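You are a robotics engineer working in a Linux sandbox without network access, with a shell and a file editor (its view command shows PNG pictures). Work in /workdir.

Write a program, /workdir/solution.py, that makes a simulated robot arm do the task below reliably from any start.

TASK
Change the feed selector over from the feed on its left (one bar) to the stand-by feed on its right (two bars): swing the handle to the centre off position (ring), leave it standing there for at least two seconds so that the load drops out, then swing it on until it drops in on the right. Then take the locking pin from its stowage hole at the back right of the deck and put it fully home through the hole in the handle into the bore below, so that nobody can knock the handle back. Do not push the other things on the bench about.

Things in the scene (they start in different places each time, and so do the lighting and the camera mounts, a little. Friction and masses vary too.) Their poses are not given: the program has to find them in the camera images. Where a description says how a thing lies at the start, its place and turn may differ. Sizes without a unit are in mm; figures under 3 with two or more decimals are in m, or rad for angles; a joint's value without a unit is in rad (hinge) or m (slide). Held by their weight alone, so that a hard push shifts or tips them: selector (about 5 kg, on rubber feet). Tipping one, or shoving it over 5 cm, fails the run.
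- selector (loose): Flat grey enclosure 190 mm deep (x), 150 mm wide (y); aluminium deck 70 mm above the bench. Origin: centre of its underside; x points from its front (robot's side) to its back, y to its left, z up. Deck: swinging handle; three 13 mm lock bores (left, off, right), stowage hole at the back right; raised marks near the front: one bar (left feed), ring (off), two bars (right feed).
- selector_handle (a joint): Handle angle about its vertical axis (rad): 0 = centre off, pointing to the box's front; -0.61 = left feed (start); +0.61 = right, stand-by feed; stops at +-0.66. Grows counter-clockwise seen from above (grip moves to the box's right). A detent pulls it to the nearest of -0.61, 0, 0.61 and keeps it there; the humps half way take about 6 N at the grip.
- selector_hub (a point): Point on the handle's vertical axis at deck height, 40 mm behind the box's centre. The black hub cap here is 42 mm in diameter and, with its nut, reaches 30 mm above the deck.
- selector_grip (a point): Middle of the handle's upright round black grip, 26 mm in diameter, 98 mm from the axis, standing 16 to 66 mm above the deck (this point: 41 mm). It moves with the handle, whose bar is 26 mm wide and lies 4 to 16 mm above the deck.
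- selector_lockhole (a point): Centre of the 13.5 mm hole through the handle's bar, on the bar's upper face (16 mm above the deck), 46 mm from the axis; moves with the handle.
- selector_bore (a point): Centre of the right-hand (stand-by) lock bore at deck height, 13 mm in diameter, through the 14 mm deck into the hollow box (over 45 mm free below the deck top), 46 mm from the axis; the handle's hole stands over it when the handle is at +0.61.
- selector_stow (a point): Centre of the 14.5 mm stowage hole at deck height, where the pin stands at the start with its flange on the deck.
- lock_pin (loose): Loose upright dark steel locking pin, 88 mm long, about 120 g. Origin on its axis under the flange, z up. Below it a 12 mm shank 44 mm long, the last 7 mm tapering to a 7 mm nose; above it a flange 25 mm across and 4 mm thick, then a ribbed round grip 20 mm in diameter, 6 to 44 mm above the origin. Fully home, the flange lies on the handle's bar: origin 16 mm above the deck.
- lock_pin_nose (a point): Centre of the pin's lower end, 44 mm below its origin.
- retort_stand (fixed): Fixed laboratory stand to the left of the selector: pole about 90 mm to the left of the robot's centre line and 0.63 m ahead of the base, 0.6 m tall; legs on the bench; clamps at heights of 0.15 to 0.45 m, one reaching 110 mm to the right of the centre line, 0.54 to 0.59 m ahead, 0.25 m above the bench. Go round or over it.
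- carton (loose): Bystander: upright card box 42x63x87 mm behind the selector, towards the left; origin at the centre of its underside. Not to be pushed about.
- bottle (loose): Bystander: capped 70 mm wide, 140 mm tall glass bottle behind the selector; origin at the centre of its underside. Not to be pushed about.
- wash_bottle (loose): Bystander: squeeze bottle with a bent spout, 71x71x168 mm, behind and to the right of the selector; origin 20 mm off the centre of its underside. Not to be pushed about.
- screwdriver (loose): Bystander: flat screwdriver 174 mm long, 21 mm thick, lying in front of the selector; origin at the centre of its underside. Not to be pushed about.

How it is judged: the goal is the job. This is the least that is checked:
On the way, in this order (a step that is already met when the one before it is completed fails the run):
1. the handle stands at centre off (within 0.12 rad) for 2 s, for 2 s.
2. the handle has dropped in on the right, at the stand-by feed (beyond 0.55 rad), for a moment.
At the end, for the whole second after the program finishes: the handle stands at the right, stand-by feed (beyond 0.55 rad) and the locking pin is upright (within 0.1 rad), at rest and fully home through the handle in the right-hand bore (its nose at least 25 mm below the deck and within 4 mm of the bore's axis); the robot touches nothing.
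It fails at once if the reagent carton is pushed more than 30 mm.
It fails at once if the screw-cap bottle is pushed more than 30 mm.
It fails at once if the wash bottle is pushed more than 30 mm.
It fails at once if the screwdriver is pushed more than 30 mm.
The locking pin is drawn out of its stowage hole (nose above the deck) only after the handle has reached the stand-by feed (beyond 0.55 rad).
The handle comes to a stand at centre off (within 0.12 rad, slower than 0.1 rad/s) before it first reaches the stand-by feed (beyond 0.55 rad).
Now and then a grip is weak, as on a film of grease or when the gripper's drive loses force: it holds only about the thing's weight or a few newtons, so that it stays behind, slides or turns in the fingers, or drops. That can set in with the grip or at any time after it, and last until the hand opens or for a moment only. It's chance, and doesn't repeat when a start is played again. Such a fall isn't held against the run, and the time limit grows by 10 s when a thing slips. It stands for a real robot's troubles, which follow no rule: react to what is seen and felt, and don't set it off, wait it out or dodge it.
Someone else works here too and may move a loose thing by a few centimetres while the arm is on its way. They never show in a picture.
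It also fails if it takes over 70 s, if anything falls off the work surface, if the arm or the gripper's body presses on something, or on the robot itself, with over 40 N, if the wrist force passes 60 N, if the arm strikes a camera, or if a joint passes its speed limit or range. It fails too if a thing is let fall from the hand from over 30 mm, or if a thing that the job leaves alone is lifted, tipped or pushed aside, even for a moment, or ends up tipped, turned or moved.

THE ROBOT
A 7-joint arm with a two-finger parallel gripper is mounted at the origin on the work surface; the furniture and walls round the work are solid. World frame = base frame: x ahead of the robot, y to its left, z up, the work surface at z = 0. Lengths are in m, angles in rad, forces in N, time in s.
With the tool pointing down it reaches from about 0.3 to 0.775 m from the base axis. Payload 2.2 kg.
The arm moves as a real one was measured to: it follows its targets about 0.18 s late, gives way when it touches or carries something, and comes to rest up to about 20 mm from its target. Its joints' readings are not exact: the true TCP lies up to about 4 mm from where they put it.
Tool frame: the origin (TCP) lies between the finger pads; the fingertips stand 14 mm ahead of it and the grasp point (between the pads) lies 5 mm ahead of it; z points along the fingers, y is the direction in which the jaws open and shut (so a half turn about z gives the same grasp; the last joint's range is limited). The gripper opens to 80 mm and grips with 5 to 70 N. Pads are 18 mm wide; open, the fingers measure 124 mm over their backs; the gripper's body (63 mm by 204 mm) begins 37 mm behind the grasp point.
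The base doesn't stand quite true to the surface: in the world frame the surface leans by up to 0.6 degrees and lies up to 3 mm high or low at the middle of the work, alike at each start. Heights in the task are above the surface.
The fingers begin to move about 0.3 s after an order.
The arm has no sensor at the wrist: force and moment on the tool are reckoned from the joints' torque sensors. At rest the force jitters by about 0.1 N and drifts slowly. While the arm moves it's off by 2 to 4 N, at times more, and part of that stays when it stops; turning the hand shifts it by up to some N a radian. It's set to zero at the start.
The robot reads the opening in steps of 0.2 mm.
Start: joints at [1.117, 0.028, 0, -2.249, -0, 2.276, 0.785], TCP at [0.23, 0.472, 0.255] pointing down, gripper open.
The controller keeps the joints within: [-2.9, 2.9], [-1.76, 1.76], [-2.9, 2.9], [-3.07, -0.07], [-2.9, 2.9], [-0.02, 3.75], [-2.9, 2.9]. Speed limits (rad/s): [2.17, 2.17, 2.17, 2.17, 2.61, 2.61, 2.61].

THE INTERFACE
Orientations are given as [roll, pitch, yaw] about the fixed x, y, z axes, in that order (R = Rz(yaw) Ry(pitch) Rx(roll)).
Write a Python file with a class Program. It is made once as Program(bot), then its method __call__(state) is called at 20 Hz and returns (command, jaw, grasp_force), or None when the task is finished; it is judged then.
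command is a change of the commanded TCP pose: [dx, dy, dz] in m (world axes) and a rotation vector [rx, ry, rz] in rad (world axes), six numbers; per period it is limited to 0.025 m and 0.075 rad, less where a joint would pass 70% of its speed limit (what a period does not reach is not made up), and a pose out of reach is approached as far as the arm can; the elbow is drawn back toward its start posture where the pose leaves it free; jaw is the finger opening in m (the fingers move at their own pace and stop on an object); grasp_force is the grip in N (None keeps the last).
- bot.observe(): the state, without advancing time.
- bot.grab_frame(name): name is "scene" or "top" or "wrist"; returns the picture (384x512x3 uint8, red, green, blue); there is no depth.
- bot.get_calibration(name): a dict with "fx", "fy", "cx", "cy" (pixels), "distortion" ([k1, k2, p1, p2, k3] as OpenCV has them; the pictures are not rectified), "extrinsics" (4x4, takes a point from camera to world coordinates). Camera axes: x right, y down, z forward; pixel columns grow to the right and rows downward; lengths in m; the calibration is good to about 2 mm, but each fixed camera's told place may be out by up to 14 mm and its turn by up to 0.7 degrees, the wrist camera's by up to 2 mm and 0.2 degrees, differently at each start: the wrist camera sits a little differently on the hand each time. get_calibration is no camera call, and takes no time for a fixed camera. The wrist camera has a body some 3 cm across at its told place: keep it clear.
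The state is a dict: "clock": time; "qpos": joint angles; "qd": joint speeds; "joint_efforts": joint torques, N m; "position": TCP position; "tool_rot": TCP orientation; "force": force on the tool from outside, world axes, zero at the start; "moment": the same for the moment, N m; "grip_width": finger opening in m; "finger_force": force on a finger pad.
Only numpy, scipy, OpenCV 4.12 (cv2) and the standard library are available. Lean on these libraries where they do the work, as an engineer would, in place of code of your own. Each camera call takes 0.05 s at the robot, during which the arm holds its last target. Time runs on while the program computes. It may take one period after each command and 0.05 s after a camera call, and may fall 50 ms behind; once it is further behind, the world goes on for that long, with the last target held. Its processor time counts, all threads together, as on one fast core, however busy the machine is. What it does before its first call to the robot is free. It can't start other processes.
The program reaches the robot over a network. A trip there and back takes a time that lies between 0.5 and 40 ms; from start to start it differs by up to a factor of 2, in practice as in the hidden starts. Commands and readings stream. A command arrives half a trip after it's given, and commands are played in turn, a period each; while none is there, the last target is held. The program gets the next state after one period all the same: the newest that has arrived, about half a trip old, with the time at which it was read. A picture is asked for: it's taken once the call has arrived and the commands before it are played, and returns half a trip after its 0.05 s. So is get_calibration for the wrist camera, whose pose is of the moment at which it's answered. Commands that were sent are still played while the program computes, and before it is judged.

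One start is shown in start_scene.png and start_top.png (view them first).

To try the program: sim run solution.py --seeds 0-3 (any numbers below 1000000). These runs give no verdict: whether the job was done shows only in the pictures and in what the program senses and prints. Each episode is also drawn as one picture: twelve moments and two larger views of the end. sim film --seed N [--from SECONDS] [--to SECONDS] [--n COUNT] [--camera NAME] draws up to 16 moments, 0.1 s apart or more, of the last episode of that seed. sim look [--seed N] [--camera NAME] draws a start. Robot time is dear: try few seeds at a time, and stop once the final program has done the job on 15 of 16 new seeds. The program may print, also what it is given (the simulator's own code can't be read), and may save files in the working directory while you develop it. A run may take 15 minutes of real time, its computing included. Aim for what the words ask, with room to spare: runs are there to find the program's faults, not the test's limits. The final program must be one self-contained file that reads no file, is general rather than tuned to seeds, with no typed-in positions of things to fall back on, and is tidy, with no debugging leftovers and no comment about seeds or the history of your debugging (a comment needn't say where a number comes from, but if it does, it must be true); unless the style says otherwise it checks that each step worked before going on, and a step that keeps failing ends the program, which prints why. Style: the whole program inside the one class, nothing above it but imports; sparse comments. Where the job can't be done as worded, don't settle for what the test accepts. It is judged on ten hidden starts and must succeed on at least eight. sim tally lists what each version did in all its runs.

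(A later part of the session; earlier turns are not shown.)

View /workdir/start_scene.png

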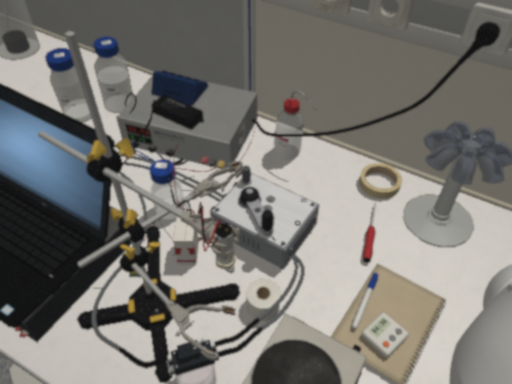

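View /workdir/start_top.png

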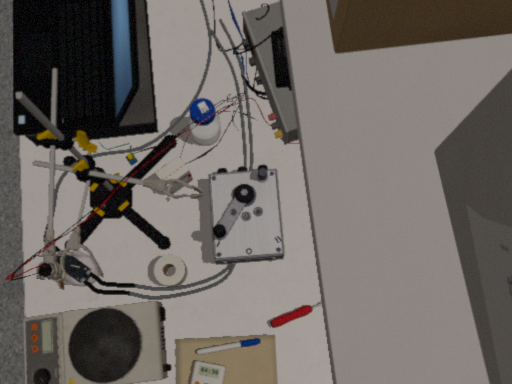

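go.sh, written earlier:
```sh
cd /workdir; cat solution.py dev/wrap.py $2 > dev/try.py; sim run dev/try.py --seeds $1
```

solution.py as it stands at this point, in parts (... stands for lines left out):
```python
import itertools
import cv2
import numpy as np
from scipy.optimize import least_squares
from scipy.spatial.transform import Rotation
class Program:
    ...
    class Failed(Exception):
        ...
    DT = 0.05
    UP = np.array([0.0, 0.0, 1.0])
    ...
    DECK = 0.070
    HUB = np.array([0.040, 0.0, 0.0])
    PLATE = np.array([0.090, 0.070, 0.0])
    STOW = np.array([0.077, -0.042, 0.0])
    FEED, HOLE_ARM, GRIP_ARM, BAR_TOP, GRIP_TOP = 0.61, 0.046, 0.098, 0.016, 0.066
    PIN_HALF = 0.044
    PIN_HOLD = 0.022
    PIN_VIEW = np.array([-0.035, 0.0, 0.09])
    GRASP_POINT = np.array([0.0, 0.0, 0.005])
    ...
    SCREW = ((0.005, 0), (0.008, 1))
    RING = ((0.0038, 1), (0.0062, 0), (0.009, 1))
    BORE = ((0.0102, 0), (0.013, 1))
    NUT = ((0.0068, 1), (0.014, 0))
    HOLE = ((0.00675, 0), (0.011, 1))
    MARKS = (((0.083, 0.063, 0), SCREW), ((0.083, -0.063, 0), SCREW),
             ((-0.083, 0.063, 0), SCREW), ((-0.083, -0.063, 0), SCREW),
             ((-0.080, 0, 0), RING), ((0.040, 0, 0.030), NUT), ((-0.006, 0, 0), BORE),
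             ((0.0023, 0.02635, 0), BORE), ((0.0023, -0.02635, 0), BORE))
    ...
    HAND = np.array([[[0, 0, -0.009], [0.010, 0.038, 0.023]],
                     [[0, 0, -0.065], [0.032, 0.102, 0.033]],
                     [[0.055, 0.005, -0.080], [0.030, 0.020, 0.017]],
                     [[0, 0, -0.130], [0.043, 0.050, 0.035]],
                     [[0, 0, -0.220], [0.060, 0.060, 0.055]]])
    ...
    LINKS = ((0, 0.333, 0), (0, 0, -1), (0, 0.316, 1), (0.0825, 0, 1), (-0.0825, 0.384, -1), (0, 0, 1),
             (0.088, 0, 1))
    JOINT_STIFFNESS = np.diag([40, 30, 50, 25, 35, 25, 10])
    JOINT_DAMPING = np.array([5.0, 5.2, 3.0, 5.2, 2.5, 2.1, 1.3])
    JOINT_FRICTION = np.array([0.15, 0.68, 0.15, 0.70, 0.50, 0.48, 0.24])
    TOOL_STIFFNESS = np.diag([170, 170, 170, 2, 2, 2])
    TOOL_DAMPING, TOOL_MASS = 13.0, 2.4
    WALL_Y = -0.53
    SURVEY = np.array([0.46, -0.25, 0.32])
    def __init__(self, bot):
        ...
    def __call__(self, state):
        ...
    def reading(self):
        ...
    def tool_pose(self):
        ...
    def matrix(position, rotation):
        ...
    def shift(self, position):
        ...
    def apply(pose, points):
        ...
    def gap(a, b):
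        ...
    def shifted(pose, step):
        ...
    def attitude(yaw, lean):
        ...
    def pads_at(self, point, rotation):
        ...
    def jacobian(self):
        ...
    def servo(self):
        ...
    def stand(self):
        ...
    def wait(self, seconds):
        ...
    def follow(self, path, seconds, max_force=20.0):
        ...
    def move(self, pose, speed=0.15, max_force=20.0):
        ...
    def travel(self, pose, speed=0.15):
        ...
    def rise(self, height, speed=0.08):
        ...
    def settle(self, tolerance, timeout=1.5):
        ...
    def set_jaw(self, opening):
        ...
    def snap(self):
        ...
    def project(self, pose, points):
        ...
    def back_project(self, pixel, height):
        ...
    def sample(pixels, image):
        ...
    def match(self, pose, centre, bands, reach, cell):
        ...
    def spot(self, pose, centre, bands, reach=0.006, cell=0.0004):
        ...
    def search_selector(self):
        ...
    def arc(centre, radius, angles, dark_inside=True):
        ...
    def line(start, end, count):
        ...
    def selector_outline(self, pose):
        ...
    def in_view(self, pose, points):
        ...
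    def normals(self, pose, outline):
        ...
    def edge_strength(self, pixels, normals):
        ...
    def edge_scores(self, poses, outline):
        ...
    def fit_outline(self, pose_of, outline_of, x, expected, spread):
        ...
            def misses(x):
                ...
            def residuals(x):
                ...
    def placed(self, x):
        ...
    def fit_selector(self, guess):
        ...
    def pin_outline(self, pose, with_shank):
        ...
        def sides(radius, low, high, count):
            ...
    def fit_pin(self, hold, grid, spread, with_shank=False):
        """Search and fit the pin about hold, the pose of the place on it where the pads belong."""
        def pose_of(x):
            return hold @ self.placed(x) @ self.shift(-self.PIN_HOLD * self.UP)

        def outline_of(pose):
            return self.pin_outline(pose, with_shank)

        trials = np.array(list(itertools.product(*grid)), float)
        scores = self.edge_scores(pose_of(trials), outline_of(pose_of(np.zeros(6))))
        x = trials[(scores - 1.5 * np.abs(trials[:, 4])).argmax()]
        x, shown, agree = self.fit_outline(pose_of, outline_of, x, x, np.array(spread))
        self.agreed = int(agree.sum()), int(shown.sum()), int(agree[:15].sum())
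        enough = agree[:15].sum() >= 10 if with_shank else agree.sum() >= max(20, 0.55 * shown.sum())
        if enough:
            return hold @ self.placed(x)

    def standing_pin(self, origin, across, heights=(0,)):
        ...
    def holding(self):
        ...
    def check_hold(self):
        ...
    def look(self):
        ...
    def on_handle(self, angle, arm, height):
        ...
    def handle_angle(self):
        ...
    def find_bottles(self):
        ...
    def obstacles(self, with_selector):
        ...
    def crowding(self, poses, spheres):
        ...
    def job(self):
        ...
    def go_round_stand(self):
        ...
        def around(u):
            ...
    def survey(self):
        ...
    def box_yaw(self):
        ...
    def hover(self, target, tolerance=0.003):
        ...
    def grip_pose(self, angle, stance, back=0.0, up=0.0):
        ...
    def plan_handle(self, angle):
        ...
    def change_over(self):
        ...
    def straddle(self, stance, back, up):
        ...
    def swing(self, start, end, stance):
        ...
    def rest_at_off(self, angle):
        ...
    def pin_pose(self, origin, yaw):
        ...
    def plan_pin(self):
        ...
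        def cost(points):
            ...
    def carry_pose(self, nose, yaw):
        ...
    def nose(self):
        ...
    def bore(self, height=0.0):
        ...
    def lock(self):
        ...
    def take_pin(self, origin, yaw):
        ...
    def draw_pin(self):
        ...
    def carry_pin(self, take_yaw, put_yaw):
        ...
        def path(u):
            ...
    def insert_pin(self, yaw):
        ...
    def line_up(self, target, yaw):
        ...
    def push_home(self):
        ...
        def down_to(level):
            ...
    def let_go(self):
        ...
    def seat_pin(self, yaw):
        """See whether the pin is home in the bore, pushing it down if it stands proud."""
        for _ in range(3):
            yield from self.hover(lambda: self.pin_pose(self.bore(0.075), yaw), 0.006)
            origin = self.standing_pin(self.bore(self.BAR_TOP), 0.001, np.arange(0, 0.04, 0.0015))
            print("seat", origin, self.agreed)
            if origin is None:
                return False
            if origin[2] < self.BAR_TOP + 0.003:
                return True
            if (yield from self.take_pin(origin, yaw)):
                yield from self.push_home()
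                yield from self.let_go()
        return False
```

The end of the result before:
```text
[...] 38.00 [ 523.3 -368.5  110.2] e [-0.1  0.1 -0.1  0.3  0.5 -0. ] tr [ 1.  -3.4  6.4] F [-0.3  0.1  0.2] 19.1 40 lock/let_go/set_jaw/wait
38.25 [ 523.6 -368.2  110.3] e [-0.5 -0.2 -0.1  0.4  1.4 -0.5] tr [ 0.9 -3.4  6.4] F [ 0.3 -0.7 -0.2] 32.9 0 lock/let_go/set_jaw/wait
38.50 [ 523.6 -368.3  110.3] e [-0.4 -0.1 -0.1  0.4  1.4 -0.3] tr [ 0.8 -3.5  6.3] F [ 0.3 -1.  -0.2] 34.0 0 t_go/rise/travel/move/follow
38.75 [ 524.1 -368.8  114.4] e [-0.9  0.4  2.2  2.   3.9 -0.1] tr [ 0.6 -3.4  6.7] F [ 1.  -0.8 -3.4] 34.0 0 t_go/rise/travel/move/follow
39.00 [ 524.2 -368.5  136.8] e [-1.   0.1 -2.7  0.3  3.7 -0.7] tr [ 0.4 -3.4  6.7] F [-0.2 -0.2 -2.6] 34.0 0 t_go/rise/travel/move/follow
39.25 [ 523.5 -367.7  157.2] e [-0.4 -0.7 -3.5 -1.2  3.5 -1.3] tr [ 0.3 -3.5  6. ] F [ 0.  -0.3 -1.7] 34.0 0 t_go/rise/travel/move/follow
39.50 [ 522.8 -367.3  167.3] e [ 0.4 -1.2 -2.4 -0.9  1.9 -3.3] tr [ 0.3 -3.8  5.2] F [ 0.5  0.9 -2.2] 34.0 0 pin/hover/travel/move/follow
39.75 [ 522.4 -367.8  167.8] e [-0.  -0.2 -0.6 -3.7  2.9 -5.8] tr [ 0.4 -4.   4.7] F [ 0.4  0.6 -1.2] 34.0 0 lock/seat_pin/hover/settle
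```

```bash
cd /workdir; python3 - <<'E'
s=open('solution.py').read()
a="enough = agree[:15].sum() >= 10 if with_shank else agree.sum() >= max(20, 0.55 * shown.sum())\n        if enough:"
assert a in s
s=s.replace(a,"part, share = (slice(15), 0.7) if with_shank else (slice(None), 0.55)\n        if agree[part].sum() >= max(6, share * shown[part].sum()):")
s=s.replace("origin[2] < self.BAR_TOP + 0.003","origin[2] < self.BAR_TOP + 0.002").replace("int(agree[:15].sum())","int(agree[:15].sum()), int(shown[:15].sum())")
open('solution.py','w').write(s)
E
bash dev/go.sh 20-27 > dev/o1.txt; grep -v "look True\|angle" dev/o1.txt | sed 's/np.float64//g;s/array//g'
```

```text
seed 20: ran (38.84 s, 1.28 s of it while the program computed)
  peaks (forces smoothed over 0.04 s; joint_speed as a share of its limit): {'wrist_N': 10.76, 'joint_speed': 0.45}
  printed:
    plan ((0.051094491788854175), (0.0, 0.1), ((0.02), (0.04)))
    plan ((0.05), (0.0, 0.1), ((0.02), (0.04)))
    plan ((0.05), (0.0, 0.1), ((0.02), (0.04)))
    Stopped at 37.3 s: the handle could not be changed over
    saved 2155658
seed 21: ran (41.78 s, 0.97 s of it while the program computed)
  peaks (forces smoothed over 0.04 s; joint_speed as a share of its limit): {'wrist_N': 8.92, 'joint_speed': 0.45}
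  printed:
    plan ((0.05), (0.0, 0.1), ((0.02), (0.04)))
    plan 0.712346081940653 0.2328357793434696 0.2575103025971832 [1.9 1.2] {'wash': ([ 0.64204704, -0.49326909,  0.133     ]), 'glass': ([ 0.68829717, -0.14395917,  0.13      ])}
       pin 7  (48, 61, 13, 15) (([ 0.1,  0. , -0.2]), ([ 0.004, -0.004, -0.   ]))
       pin 8  (52, 69, 13, 15) (([0.2, 1.8, 0.2]), ([0.017, 0.007, 0.   ]))
       pin 9  (49, 55, 15, 15) (([-0.2,  1.1, -0.5]), ([-0.001, -0.   ,  0.   ]))
       pin 10  (31, 46, 11, 11) (([-0.3,  1.7, -0.6]), ([ 0.   ,  0.024, -0.   ]))
    slid 0.0006126510637306654
       pin 11  (40, 46, 11, 11) (([-0.2, -0. , -0.5]), ([ 0.004, -0.006,  0.   ]))
    slid 0.0010932708073647657
       pin 12  (38, 46, 11, 11) (([-0.3,  0.1, -0.2]), ([-0.   , -0.002, -0.   ]))
    miss 0.0011163530186099793 0.011575276393262085
       pin 13  (27, 46, 11, 11) (([-0.1,  0.1, -0.2]), ([ 0.002,  0.002, -0.   ]))
    pushed [ 0.00361513 -0.02739671 -0.02862795]
       pin 14  (55, 69, 14, 15) (([-0.3, -0.2, -1.8]), ([-0.002, -0.003,  0.   ]))
    seat [ 0.0022653  -0.02693169  0.01416807] (55, 69, 14, 15)
    saved 2155658
seed 22: ran (70.34 s, 1.31 s of it while the program computed)
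  peaks (forces smoothed over 0.04 s; joint_speed as a share of its limit): {'wrist_N': 11.05, 'joint_speed': 0.45}
  printed:
    plan ((0.05), (0.0, 0.1), ((0.02), (0.04)))
    plan 0.5841219977048545 0.4066554229118718 0.03146657479298255 [-1.5 -2. ] {'wash': ([ 0.56844563, -0.46307709,  0.133     ]), 'glass': ([ 0.74861987, -0.19864346,  0.13      ])}
       pin 7  (62, 69, 15, 15) (([-0.1,  0.1, -0.4]), ([ 0.012, -0.   , -0.   ]))
       pin 8  (69, 69, 15, 15) (([ 1. ,  2.4, -0.5]), ([ 0.009, -0.002,  0.   ]))
       pin 9  (50, 54, 15, 15) (([0.2, 1.2, 0. ]), ([ 0.005, -0.   ,  0.   ]))
       pin 10  (25, 44, 11, 11) (([ 0.1,  0.2, -0.3]), ([ 0.001, -0.001,  0.   ]))
    slid 0.00033174125254534226
       pin 11  (29, 44, 11, 11) (([ 0. , -0. ,  0.1]), ([-0.   , -0.003, -0.   ]))
    slid 0.000250097138423222
       pin 12  (34, 46, 11, 11) (([-0. ,  0. ,  0.2]), ([-0.002, -0.012, -0.   ]))
    miss 0.0014817563002164002 0.011072111276676344
       pin 13  (26, 46, 11, 11) (([-0.1, -0. , -0.1]), ([-0.   ,  0.004,  0.   ]))
    pushed [ 0.00322095 -0.0254114  -0.02909435]
       pin 14  (53, 69, 15, 15) (([-0.4, -1. ,  4.6]), ([-0.013,  0.012, -0.   ]))
    seat [ 0.00173863 -0.0277585   0.02060726] (53, 69, 15, 15)
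       pin 15  (47, 69, 15, 15) (([-0.1,  0.8, -0.3]), ([-0.002,  0.   , -0.   ]))
       pin 16  (39, 54, 12, 15) (([ 1.2,  0.1, -0.5]), ([ 0.01 ,  0.012, -0.   ]))
       pin 17  (23, 44, 10, 11) (([-0.1, -1.2, -0.6]), ([ 0.   ,  0.004, -0.   ]))
    pushed [ 0.00308388 -0.02631498 -0.02488303]
       pin 18  (51, 69, 15, 15) (([-0.2, -0.8,  2.9]), ([-0.009,  0.008, -0.   ]))
    seat [ 0.00199988 -0.02751034  0.01892991] (51, 69, 15, 15)
       pin 19  (48, 69, 15, 15) (([-0.3,  0.9, -0.3]), ([ 0.   ,  0.005, -0.   ]))
       pin 20  (44, 55, 15, 15) (([ 2.1,  0.3, -0.5]), ([ 0.005,  0.006, -0.   ]))
       pin 21  (26, 46, 12, 12) (([-0.2, -1.4, -0.9]), ([ 0.   ,  0.006, -0.   ]))
    pushed [ 0.00351184 -0.02521684 -0.02670225]
       pin 22  (53, 69, 15, 15) (([-0.5, -1.2,  4.7]), ([-0.014,  0.008, -0.   ]))
    seat [ 0.00171506 -0.02803376  0.02071144] (53, 69, 15, 15)
       pin 23  (47, 69, 15, 15) (([ 0.2,  0.6, -0.3]), ([-0.001, -0.   , -0.   ]))
       pin 24  (33, 55, 11, 15) (([ 0.6,  0.1, -0.4]), ([ 0.009,  0.011, -0.   ]))
       pin 25  (22, 44, 10, 11) (([-0.2,  0.5,  0. ]), ([-0.   ,  0.005,  0.   ]))
    pushed [ 0.0028643  -0.02636174 -0.02469095]
       pin 26  (19, 69, 5, 15) None
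       pin 27  (49, 69, 15, 15) (([-0.2, -0.6,  2.6]), ([-0.006,  0.002,  0.   ]))
    seat [ 0.00210774 -0.02725732  0.01860138] (49, 69, 15, 15)
       pin 28  (52, 69, 15, 15) (([0.1, 0.9, 0.1]), ([-0.008,  0.011,  0.   ]))
       pin 29  (44, 54, 14, 15) (([ 1.2,  0.5, -0.5]), ([ 0.009,  0.012, -0.   ]))
       pin 30  (23, 44, 10, 11) (([-0.1, -0.2, -0.5]), ([ 0.   ,  0.004, -0.   ]))
    pushed [ 0.00337783 -0.02538858 -0.02652705]
    saved 2155657
seed 23: ran (44.03 s, 1.12 s of it while the program computed)
  peaks (forces smoothed over 0.04 s; joint_speed as a share of its limit): {'wrist_N': 8.4, 'joint_speed': 0.45}
  printed:
    plan ((0.17435184611711765), (-0.2, 0.3), ((0.02), (0.04)))
    plan 0.3741709031207855 0.0 0.0001709031207851304 [2.  0.7] {'wash': ([ 0.63634327, -0.45687328,  0.133     ]), 'glass': ([ 0.72841349, -0.16239191,  0.13      ])}
       pin 7  (51, 62, 15, 15) (([-0.2,  0.2, -0.3]), ([-0.016, -0.004,  0.   ]))
       pin 8  (68, 69, 15, 15) (([ 0.2,  2.4, -1. ]), ([-0.022, -0.014, -0.   ]))
       pin 9  (48, 55, 12, 15) (([-0.4,  1.2, -0.3]), ([-0.001, -0.002,  0.   ]))
       pin 10  (17, 45, 10, 10) (([-0.1,  1.4, -0.3]), ([ 0.001,  0.006, -0.   ]))
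    slid 0.0002598453579525789
       pin 11  (34, 44, 10, 10) (([-0.1,  0.3, -0.2]), ([-0.001,  0.007,  0.   ]))
    slid 0.000488460476893493
       pin 12  (33, 45, 11, 11) (([0. , 0. , 0.1]), ([-0.   , -0.002, -0.   ]))
    miss 0.0020770704427388463 0.00932360196405986
       pin 13  (30, 44, 10, 10) (([-0. , -0. ,  0.1]), ([-0.002, -0.001, -0.   ]))
    miss 0.0011119589862707941 0.0016898596387825704
       pin 14  (19, 45, 11, 11) (([ 0. ,  0.1, -0.1]), ([-0.,  0., -0.]))
    pushed [ 0.00098671 -0.02497229 -0.02875296]
       pin 15  (62, 69, 15, 15) (([ 0. ,  0.1, -2.7]), ([-0.01, -0.  , -0.  ]))
    seat [ 0.00233914 -0.0264598   0.01325449] (62, 69, 15, 15)
    saved 2155658
seed 24: ran (40.68 s, 1.07 s of it while the program computed)
  peaks (forces smoothed over 0.04 s; joint_speed as a share of its limit): {'wrist_N': 9.41, 'joint_speed': 0.45}
  printed:
    plan ((0.347479759712819), (0.0, 0.2), ((0.04), (0.0)))
    plan 0.37804259478865765 0.14607041659875655 0.0 [-0.1  0.7] {'wash': ([ 0.6295087 , -0.44810046,  0.133     ]), 'glass': ([ 0.78564619, -0.1419883 ,  0.13      ])}
       pin 7  (64, 69, 15, 15) (([ 0.1,  0.2, -0.3]), ([-0.001,  0.005,  0.   ]))
       pin 8  (67, 69, 15, 15) (([ 0. ,  2. , -0.7]), ([-0.002,  0.018,  0.   ]))
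       pin 9  (51, 55, 15, 15) (([ 0.1,  1.2, -0.1]), ([-0.007, -0.   , -0.   ]))
       pin 10  (30, 46, 12, 12) (([-0.1,  1.8, -0.4]), ([-0.003,  0.016,  0.   ]))
    slid 0.00039157447545813684
       pin 11  (30, 46, 12, 12) (([0. , 0.2, 0.1]), ([-0.004, -0.01 , -0.   ]))
    slid 0.00026273067702671515
       pin 12  (42, 48, 14, 14) (([-0. ,  0.1, -0.1]), ([-0.002,  0.003,  0.   ]))
    miss 0.00239732255976786 0.01106789877208135
       pin 13  (41, 48, 14, 14) (([0. , 0. , 0.1]), ([-0.   , -0.004, -0.   ]))
    miss 0.001415592721471461 0.002867475175670403
       pin 14  (28, 47, 13, 13) (([-0., -0.,  0.]), ([-0.001,  0.002,  0.   ]))
    pushed [ 0.001935   -0.02616223 -0.02927997]
       pin 15  (66, 69, 15, 15) (([-0.3, -0.1, -1.9]), ([-0.009,  0.01 ,  0.   ]))
    seat [ 0.00185365 -0.0267294   0.01414828] (66, 69, 15, 15)
    saved 2155974
seed 25: ran (44.09 s, 1.11 s of it while the program computed)
  peaks (forces smoothed over 0.04 s; joint_speed as a share of its limit): {'wrist_N': 13.16, 'joint_speed': 0.45}
  printed:
    plan ((0.05), (0.0, 0.1), ((0.02), (0.04)))
    plan 0.500896176228852 0.05323873615682951 0.19665744007202235 [2.1 1.3] {'wash': ([ 0.63492092, -0.472317  ,  0.133     ]), 'glass': ([ 0.73171408, -0.20627039,  0.13      ])}
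       pin 7  (57, 63, 15, 15) (([-0.1,  0.3, -0.5]), ([-0.013, -0.01 ,  0.   ]))
       pin 8  (62, 69, 14, 15) (([ 0.9,  2.1, -0.7]), ([-0.014, -0.011, -0.   ]))
       pin 9  (52, 54, 15, 15) (([-0. ,  1.4, -0.2]), ([-0.001, -0.001, -0.   ]))
       pin 10  (31, 46, 12, 12) (([-0.2,  3.3, -0.6]), ([ 0.001,  0.019, -0.   ]))
    slid 0.0006034082165692345
       pin 11  (36, 45, 11, 11) (([-0.1, -0.1, -0.1]), ([-0.008, -0.005, -0.   ]))
    slid 0.0007008761772135108
       pin 12  (35, 45, 11, 11) (([0. , 0.2, 0.1]), ([-0.006, -0.   , -0.   ]))
    miss 0.00269899310279906 0.01178420995094151
       pin 13  (30, 46, 12, 12) (([-0. ,  0.1,  0.1]), ([-0.001, -0.002, -0.   ]))
    miss 0.0016876579793417038 0.001124721552969138
       pin 14  (34, 46, 12, 12) (([-0. ,  0.1, -0.3]), ([-0.003,  0.001,  0.   ]))
    miss 0.0013090184117571875 0.003079764918733921
       pin 15  (23, 44, 11, 11) (([-0.1, -0.2,  0.2]), ([ 0., -0.,  0.]))
    pushed [ 0.00208007 -0.02536041 -0.03038699]
       pin 16  (63, 69, 13, 15) (([-0.3,  0.3, -2.9]), ([-0.008,  0.003, -0.   ]))
    seat [ 0.00219157 -0.02660012  0.01312254] (63, 69, 13, 15)
    saved 2156021
seed 26: ran (40.18 s, 0.97 s of it while the program computed)
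  peaks (forces smoothed over 0.04 s; joint_speed as a share of its limit): {'wrist_N': 9.03, 'joint_speed': 0.45}
  printed:
    plan ((0.05), (0.0, 0.1), ((0.02), (0.04)))
    plan 0.5819386245693836 0.40761389662042163 0.05332472794896185 [-1.5 -1.9] {'wash': ([ 0.62080307, -0.48197391,  0.133     ]), 'glass': ([ 0.74623828, -0.21794977,  0.13      ])}
       pin 7  (59, 69, 15, 15) (([ 0. ,  0.3, -0.3]), ([ 0.01, -0.  , -0.  ]))
       pin 8  (69, 69, 15, 15) (([ 0.7,  2.3, -0.8]), ([ 0.014, -0.002,  0.   ]))
       pin 9  (50, 54, 15, 15) (([ 0.2,  0.7, -0.1]), ([ 0.005, -0.002, -0.   ]))
       pin 10  (32, 44, 11, 11) (([ 0. ,  0.4, -0.3]), ([-0.003,  0.002,  0.   ]))
    slid 0.0002783721251700677
       pin 11  (29, 44, 11, 11) (([-0.1, -0. , -0. ]), ([-0.   , -0.001, -0.   ]))
    slid 0.00031747058513431625
       pin 12  (34, 44, 11, 11) (([-0.1,  0.1, -0. ]), ([-0.001, -0.006, -0.   ]))
    miss 0.0014339122990997624 0.011163931230205482
       pin 13  (25, 44, 11, 11) (([-0.1, -0.1, -0.1]), ([-0.   ,  0.003,  0.   ]))
    pushed [ 0.00309012 -0.02493421 -0.02917582]
       pin 14  (58, 69, 15, 15) (([ 0.6,  1. , -2.3]), ([ 0.005, -0.002,  0.   ]))
    seat [ 0.00304553 -0.02542706  0.01371131] (58, 69, 15, 15)
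    saved 2156060
seed 27: ran (55.18 s, 1.35 s of it while the program computed)
  peaks (forces smoothed over 0.04 s; joint_speed as a share of its limit): {'wrist_N': 9.95, 'joint_speed': 0.45}
  printed:
    plan ((0.05), (0.0, 0.1), ((0.02), (0.04)))
    plan 0.3625980984700747 0.0 0.011598098470074503 [2.1 0.9] {'wash': ([ 0.62123357, -0.46105638,  0.133     ]), 'glass': ([ 0.77662524, -0.17648205,  0.13      ])}
       pin 7  (50, 60, 15, 15) (([ 0.1,  0.1, -0.2]), ([-0.003,  0.002,  0.   ]))
       pin 8  (67, 69, 15, 15) (([ 0.1,  2.1, -1.1]), ([-0.019, -0.017,  0.   ]))
       pin 9  (52, 54, 15, 15) (([-0.1,  1.1, -0.2]), ([ 0., -0.,  0.]))
       pin 10  (17, 47, 3, 13) None
       pin 10  (51, 66, 15, 15) (([  0.1,   0.6, -23.4]), ([ 0.003,  0.043, -0.   ]))
    slid 0.023352000567990902
    The pin did not come up as it should; taking it again.
       pin 11  (19, 69, 1, 15) None
    seat None (19, 69, 1, 15)
       pin 12  (49, 54, 13, 15) (([-0.6,  0.7, -0.2]), ([0.003, 0.006, 0.   ]))
       pin 13  (64, 69, 14, 15) (([ 0.3,  1.9, -1. ]), ([-0.016, -0.014,  0.   ]))
       pin 14  (51, 55, 15, 15) (([ 0.1,  1.2, -0.2]), ([ 0.003, -0.002,  0.   ]))
       pin 15  (21, 47, 11, 12) (([-0.3,  1.1, -0.1]), ([ 0.   ,  0.007, -0.   ]))
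    slid 7.55578318080985e-05
       pin 16  (37, 47, 12, 12) (([-0.2,  0.1, -0.4]), ([-0.   ,  0.005,  0.   ]))
    slid 0.0004284694183948473
       pin 17  (39, 47, 12, 12) (([-0.1,  0.1, -0. ]), ([-0.001,  0.   ,  0.   ]))
    miss 0.0017095458985342238 0.009821404825837071
       pin 18  (39, 47, 12, 12) (([-0. ,  0.1,  0.1]), ([-0.001, -0.001, -0.   ]))
    miss 0.001340243021290073 0.004000896284223204
       pin 19  (25, 46, 11, 11) (([ 0., -0.,  0.]), ([-0.001,  0.   ,  0.   ]))
    pushed [ 0.00200227 -0.02513408 -0.03005357]
       pin 20  (66, 69, 15, 15) (([-1. ,  0.3, -3.2]), ([-0.009,  0.   , -0.   ]))
    seat [ 0.00165177 -0.02670978  0.01284732] (66, 69, 15, 15)
    saved 2156344
seed 20 drawn, picture: /workdir/pics/film_17_20.png
seed 21 drawn, picture: /workdir/pics/film_17_21.png
seed 22 drawn, picture: /workdir/pics/film_17_22.png
seed 23 drawn, picture: /workdir/pics/film_17_23.png
seed 24 drawn, picture: /workdir/pics/film_17_24.png
seed 25 drawn, picture: /workdir/pics/film_17_25.png
seed 26 drawn, picture: /workdir/pics/film_17_26.png
seed 27 drawn, picture: /workdir/pics/film_17_27.png
8 run
```

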